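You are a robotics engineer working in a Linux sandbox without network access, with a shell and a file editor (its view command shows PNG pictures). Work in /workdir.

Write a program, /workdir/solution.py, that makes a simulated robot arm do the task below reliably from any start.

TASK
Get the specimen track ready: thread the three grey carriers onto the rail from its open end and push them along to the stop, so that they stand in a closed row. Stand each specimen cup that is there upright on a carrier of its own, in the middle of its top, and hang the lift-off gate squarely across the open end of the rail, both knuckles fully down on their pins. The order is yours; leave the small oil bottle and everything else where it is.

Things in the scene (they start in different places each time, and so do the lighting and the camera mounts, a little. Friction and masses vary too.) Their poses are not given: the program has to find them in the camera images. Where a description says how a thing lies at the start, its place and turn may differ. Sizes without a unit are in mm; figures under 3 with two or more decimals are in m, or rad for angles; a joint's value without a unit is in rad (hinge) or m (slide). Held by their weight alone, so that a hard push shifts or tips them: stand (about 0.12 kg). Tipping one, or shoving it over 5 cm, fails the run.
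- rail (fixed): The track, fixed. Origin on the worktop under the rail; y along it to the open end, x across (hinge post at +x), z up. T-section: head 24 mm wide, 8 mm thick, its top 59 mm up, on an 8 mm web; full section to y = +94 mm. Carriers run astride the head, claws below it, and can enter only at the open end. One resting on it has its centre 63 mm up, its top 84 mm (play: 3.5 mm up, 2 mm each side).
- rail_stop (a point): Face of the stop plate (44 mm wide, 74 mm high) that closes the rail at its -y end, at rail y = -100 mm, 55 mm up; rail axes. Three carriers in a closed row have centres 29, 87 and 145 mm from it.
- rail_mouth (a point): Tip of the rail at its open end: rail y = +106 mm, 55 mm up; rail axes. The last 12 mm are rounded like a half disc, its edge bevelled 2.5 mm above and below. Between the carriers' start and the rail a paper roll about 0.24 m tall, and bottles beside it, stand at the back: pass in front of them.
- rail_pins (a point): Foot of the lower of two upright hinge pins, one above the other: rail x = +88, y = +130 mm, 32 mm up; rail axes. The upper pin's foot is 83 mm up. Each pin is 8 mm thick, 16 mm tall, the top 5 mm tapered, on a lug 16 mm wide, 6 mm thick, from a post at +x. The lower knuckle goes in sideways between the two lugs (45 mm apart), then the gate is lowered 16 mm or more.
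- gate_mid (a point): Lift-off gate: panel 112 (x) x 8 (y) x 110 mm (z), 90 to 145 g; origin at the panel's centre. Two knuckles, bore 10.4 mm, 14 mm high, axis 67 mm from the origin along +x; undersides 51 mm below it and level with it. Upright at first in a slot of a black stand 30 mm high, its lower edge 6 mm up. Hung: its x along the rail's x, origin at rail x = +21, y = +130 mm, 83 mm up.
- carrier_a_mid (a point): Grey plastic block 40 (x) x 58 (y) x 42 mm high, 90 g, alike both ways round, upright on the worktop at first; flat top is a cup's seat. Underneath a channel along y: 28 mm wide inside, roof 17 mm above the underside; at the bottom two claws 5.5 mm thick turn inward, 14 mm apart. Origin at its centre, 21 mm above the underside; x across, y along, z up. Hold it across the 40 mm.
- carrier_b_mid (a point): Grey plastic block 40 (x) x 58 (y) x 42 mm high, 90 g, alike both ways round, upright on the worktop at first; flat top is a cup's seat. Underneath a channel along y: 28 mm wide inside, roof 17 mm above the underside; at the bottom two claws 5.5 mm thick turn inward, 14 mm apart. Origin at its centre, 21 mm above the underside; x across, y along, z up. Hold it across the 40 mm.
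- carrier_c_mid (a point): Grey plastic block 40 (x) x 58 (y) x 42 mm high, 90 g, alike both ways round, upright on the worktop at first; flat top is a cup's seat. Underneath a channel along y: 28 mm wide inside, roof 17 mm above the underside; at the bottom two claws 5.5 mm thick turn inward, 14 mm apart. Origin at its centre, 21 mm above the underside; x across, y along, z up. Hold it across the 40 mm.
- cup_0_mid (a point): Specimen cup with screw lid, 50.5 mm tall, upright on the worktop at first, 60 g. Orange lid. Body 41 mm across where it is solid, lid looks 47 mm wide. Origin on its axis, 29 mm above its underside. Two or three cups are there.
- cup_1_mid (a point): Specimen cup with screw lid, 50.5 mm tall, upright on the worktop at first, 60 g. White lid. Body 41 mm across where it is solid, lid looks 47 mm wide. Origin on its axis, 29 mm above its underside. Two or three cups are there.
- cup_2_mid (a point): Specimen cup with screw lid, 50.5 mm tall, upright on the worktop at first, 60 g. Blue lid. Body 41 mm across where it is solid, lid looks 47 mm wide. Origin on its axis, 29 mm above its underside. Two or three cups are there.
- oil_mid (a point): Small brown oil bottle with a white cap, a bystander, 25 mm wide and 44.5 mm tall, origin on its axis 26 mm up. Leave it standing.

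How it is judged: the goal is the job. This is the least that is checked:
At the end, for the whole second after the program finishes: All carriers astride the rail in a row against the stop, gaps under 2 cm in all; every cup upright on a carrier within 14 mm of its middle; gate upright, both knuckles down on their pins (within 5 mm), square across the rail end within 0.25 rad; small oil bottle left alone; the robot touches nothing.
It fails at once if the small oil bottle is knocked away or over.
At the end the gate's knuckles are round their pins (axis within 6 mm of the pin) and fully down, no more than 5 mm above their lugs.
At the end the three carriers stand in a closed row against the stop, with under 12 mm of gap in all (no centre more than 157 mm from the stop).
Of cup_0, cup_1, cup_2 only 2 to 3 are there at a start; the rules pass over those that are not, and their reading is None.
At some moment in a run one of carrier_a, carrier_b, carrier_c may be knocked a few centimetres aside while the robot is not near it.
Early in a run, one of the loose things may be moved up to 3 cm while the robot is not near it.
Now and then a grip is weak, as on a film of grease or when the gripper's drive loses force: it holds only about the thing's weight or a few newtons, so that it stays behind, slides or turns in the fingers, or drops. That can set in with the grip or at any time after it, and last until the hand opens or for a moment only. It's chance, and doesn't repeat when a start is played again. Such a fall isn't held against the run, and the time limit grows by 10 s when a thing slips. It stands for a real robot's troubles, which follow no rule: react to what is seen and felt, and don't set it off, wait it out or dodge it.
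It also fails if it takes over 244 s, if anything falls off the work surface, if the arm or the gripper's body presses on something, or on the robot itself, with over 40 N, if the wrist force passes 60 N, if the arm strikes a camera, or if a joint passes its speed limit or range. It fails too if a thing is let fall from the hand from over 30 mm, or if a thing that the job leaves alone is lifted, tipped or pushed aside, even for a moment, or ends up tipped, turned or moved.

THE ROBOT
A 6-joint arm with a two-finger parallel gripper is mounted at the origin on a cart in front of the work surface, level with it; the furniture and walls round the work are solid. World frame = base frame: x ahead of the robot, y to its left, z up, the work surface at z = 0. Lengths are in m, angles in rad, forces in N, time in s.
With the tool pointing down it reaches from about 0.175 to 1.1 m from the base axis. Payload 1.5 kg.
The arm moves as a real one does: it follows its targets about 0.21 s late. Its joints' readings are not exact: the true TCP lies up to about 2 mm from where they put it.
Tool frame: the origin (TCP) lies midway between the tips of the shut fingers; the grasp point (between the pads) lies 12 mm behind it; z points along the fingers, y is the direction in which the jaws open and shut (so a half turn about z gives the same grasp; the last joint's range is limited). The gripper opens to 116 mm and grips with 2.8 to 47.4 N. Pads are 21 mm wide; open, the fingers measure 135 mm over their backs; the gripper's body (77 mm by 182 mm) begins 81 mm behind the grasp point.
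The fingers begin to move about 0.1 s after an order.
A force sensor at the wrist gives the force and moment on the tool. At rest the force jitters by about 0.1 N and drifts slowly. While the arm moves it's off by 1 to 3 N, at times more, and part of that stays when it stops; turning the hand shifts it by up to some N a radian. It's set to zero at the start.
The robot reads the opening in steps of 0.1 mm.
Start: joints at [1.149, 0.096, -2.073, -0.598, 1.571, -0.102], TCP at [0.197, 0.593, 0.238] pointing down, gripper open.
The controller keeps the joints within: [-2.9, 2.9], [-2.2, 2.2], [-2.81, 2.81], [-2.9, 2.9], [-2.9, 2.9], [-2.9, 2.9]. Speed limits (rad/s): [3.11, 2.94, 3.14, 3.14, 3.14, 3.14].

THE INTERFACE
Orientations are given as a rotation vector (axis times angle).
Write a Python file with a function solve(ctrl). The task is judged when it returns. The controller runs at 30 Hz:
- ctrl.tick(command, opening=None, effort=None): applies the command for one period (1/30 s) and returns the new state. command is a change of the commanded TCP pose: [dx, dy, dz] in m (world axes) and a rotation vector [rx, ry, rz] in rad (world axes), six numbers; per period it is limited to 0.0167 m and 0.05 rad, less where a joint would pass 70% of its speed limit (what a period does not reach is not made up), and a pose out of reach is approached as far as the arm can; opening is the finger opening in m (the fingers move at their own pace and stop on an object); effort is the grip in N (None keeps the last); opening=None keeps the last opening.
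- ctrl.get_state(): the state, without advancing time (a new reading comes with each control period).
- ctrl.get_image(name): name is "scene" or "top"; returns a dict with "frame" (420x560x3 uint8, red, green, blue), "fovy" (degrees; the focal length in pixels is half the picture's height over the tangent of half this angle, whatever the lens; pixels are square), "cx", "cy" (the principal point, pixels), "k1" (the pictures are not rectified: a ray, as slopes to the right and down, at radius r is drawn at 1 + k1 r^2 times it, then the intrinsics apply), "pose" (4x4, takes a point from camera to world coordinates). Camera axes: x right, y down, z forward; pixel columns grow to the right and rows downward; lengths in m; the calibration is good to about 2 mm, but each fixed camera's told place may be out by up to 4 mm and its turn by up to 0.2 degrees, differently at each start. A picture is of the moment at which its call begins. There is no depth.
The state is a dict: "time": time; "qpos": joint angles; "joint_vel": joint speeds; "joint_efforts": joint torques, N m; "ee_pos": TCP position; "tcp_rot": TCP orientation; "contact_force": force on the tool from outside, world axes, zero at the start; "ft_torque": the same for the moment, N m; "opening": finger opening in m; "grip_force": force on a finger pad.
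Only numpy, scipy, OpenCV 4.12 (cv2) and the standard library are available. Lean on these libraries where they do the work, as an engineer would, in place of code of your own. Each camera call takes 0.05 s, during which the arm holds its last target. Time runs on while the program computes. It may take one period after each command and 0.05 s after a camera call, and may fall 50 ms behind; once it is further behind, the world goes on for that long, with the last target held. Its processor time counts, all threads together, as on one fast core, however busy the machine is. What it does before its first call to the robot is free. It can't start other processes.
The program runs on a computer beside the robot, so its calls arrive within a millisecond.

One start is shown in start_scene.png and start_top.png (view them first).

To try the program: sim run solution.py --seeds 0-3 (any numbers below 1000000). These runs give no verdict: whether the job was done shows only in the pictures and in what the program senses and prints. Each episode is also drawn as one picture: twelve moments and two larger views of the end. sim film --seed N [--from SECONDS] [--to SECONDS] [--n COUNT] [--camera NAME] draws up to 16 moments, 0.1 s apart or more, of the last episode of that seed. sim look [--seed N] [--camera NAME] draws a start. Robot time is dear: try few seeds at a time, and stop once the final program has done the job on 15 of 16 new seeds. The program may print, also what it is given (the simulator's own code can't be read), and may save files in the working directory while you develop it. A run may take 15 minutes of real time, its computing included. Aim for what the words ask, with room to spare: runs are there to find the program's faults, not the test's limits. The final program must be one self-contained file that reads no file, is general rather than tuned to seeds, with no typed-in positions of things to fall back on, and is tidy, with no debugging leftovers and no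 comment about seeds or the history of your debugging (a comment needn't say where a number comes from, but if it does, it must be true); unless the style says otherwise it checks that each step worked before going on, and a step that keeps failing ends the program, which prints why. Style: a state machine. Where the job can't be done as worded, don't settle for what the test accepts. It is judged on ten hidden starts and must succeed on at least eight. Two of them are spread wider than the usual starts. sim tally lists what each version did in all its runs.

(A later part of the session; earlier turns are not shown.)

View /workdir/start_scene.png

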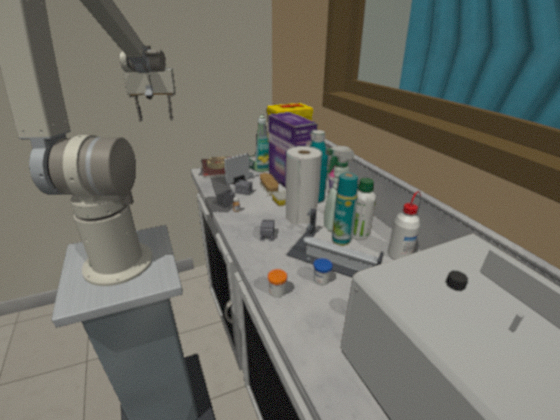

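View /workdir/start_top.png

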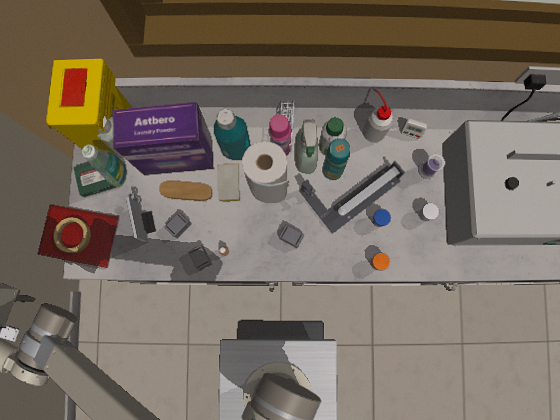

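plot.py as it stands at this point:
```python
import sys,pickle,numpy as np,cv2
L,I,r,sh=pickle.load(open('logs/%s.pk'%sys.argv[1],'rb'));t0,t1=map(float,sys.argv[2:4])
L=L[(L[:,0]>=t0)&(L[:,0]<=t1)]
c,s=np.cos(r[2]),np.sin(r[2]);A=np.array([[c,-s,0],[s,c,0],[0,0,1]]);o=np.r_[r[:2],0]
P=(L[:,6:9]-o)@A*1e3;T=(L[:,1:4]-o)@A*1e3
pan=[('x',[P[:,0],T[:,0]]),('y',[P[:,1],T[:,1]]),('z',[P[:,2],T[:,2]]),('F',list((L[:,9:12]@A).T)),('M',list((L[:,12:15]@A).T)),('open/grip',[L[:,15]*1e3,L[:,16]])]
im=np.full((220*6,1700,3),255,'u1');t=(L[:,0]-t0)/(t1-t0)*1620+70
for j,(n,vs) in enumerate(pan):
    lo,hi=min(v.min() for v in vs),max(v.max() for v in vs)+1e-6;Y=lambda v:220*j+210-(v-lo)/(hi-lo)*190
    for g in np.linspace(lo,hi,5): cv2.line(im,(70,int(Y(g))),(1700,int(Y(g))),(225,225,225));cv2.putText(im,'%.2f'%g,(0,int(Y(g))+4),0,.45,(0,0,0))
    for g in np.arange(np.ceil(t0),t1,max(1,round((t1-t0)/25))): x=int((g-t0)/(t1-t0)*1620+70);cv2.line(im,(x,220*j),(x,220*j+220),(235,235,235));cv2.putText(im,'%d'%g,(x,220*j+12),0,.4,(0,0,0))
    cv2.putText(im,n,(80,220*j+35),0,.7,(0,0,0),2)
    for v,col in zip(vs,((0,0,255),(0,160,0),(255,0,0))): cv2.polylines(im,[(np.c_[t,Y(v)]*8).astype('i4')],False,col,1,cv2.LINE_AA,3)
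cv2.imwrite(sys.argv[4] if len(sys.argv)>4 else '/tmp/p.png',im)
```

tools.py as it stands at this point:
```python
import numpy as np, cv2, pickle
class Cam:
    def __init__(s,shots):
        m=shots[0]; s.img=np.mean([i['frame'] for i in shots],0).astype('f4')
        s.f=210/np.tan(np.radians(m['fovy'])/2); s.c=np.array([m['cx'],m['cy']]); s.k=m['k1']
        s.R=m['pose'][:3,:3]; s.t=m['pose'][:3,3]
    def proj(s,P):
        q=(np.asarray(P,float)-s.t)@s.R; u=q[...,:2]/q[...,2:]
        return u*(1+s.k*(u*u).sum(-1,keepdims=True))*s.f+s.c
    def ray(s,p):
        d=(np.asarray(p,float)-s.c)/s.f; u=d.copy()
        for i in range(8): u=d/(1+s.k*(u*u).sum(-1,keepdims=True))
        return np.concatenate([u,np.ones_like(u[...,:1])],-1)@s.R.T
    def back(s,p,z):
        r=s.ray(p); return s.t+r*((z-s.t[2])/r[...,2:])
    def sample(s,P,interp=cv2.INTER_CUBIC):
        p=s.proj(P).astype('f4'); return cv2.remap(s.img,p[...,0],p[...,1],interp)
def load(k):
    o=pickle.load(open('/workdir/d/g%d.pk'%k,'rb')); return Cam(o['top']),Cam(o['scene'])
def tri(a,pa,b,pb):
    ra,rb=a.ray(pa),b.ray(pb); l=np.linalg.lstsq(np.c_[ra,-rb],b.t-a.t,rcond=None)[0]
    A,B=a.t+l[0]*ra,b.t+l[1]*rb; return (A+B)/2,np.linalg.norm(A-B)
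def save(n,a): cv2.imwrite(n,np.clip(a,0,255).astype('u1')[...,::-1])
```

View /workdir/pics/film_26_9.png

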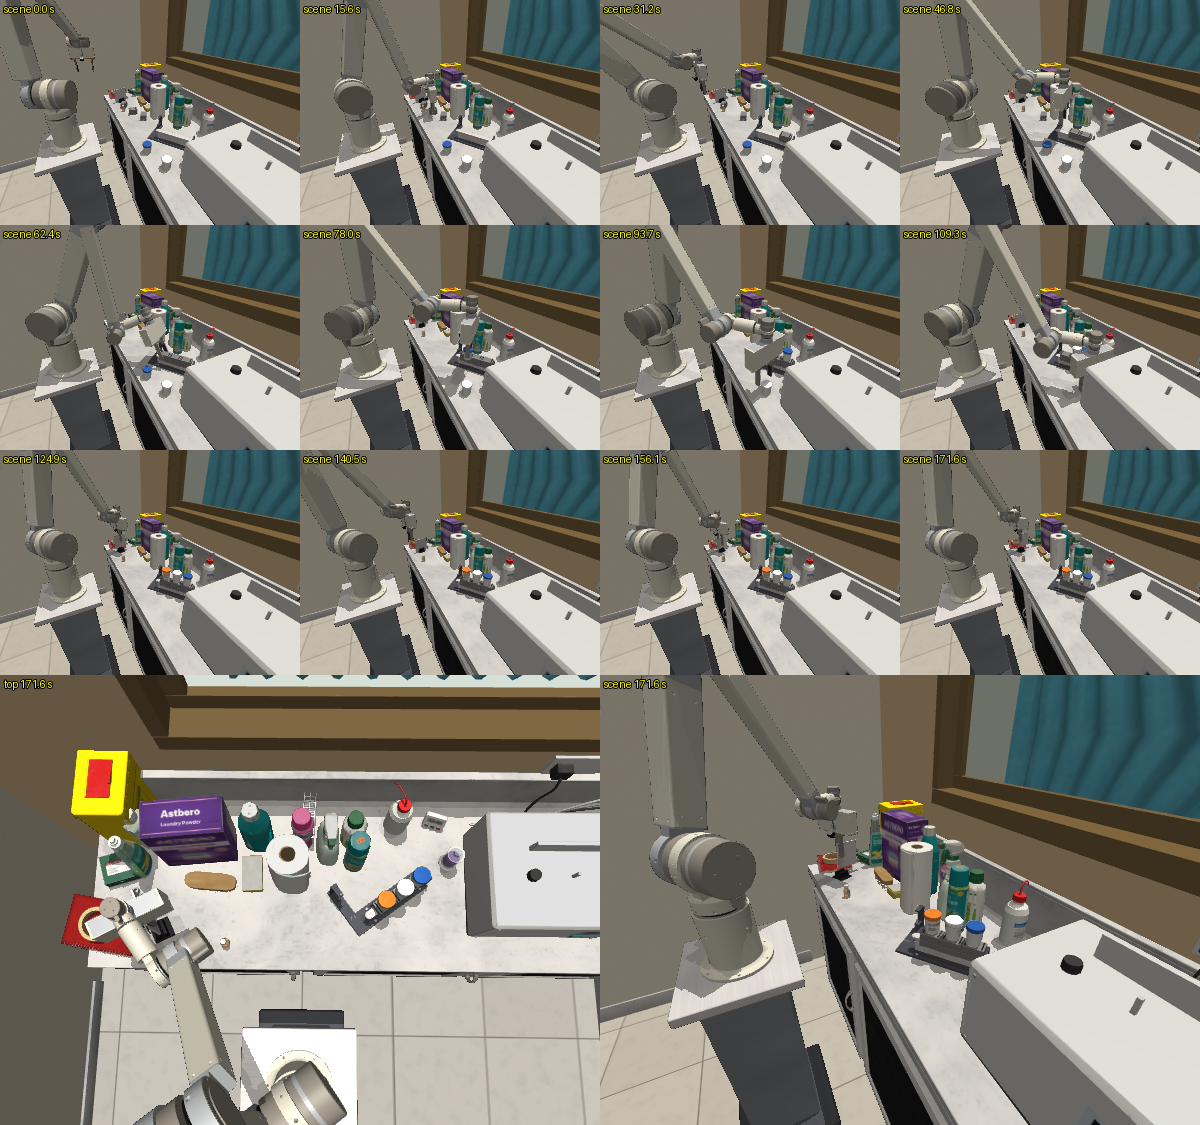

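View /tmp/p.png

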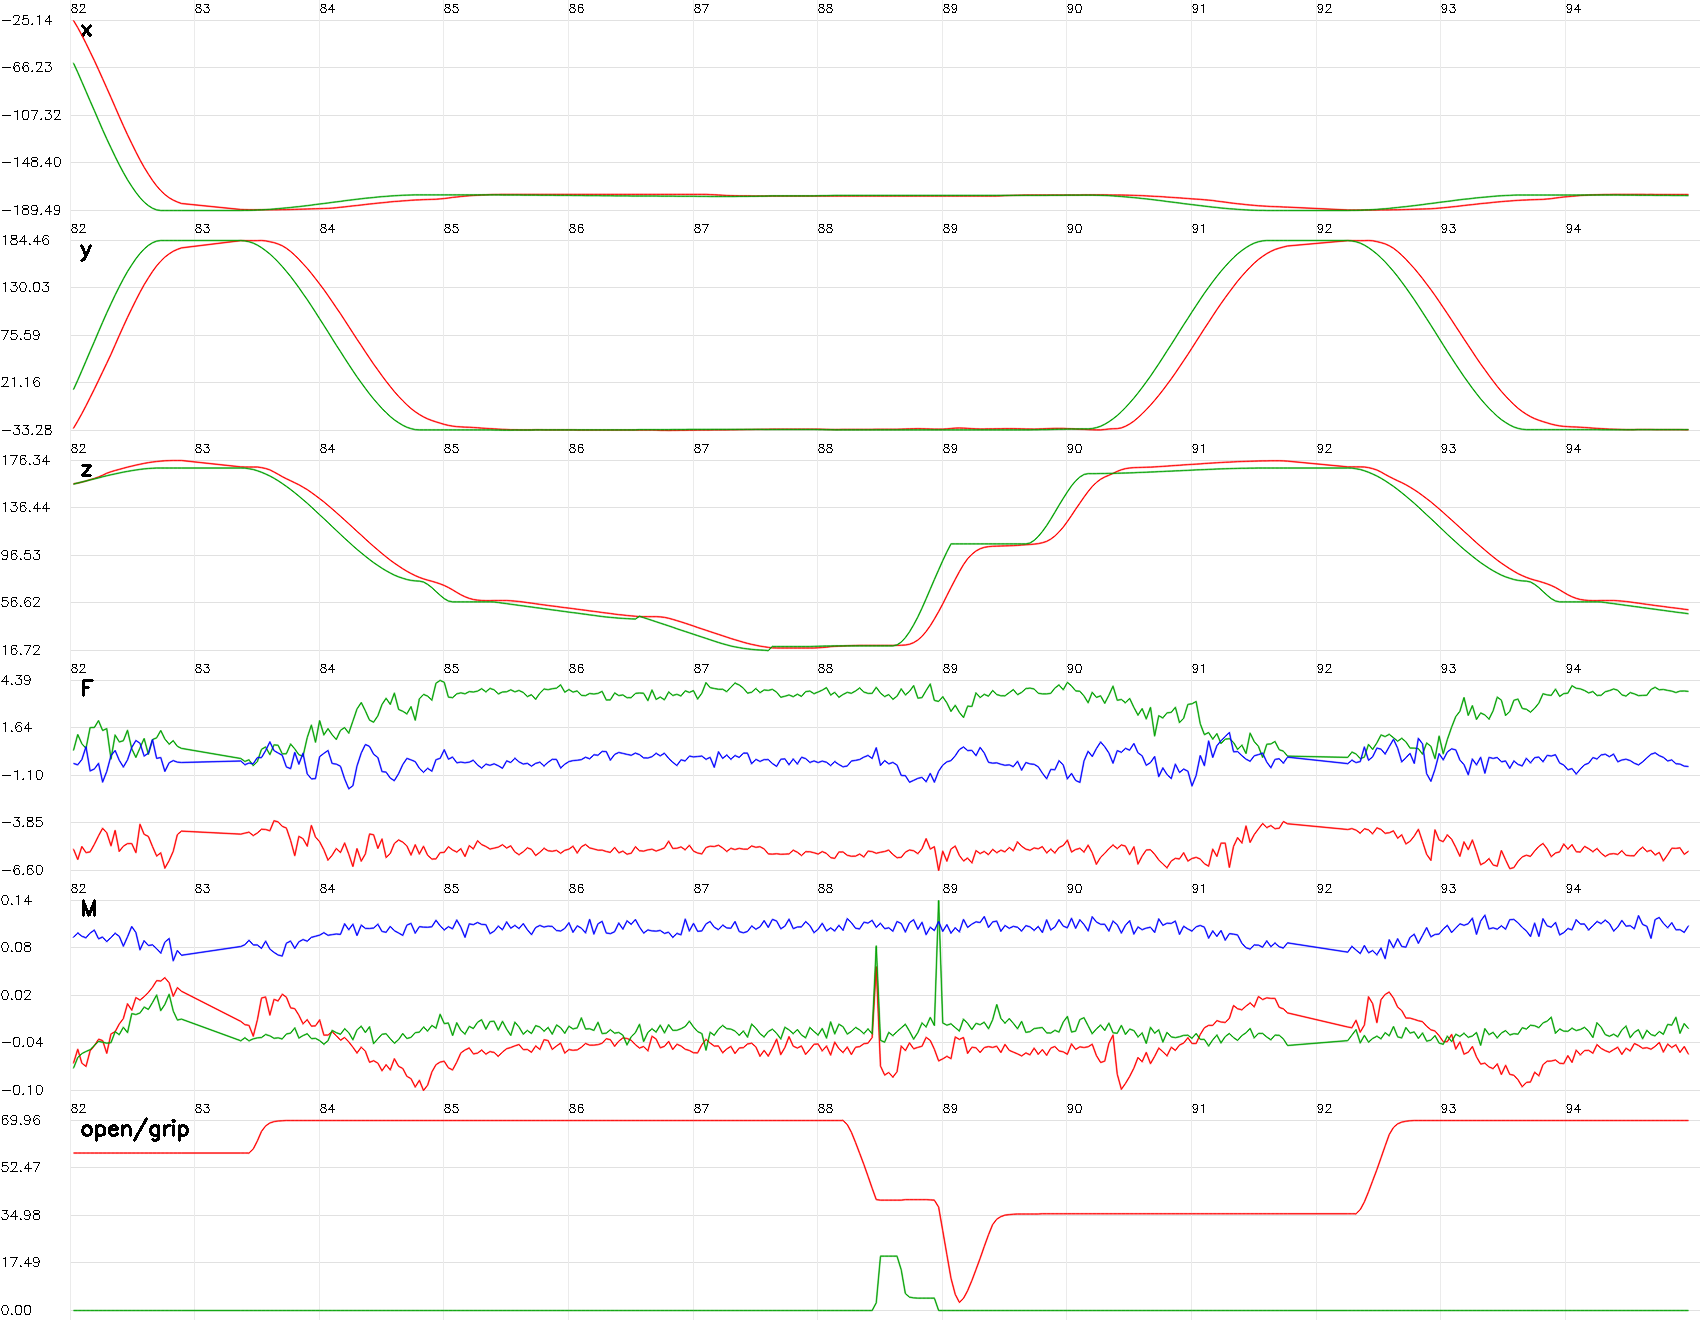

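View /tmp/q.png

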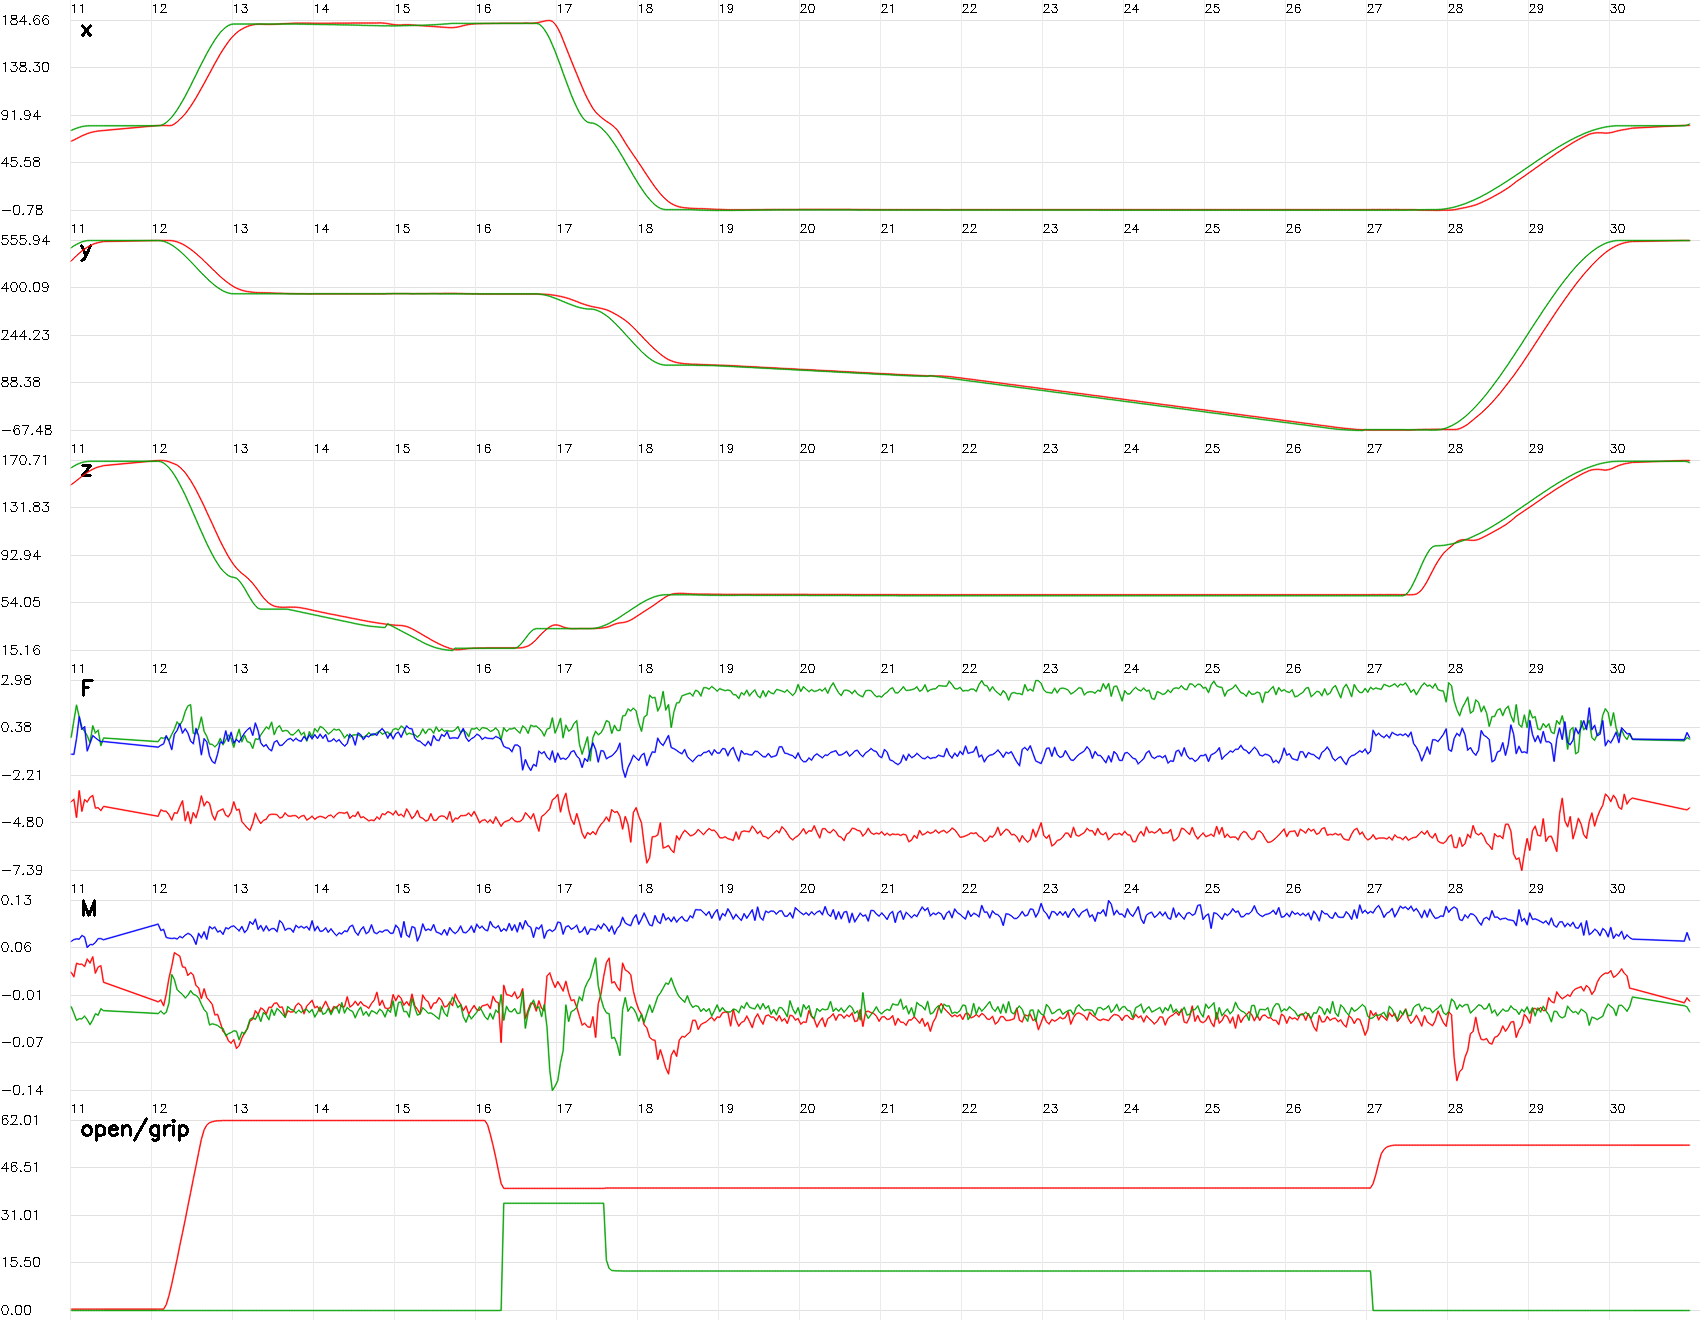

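```bash
cd /workdir; python3 plot.py 0 0 171; python3 plot.py 0 118 128 /tmp/q.png; python3 -c "
from tools import *
L,I,r,sh=pickle.load(open('logs/0.pk','rb'))
J=[i for i in I if 119<i[1]['time']<125];print([(i[0],round(i[1]['time'],1)) for i in J])
out=[]
for n,s,im in J[::2]:
    c=Cam([im]);q=c.proj(s['ee_pos']).astype(int);out.append(cv2.resize(c.img[q[1]-35:q[1]+35,q[0]-35:q[0]+35],None,fx=8,fy=8,interpolation=cv2.INTER_CUBIC))
save('/tmp/a.png',np.hstack(out))"
```

View /tmp/p.png

View /tmp/q.png

View /tmp/a.png

```text
[('scene', 123.2), ('scene', 123.3), ('scene', 124.5), ('scene', 124.6), ('top', 124.6), ('top', 124.7)]
```

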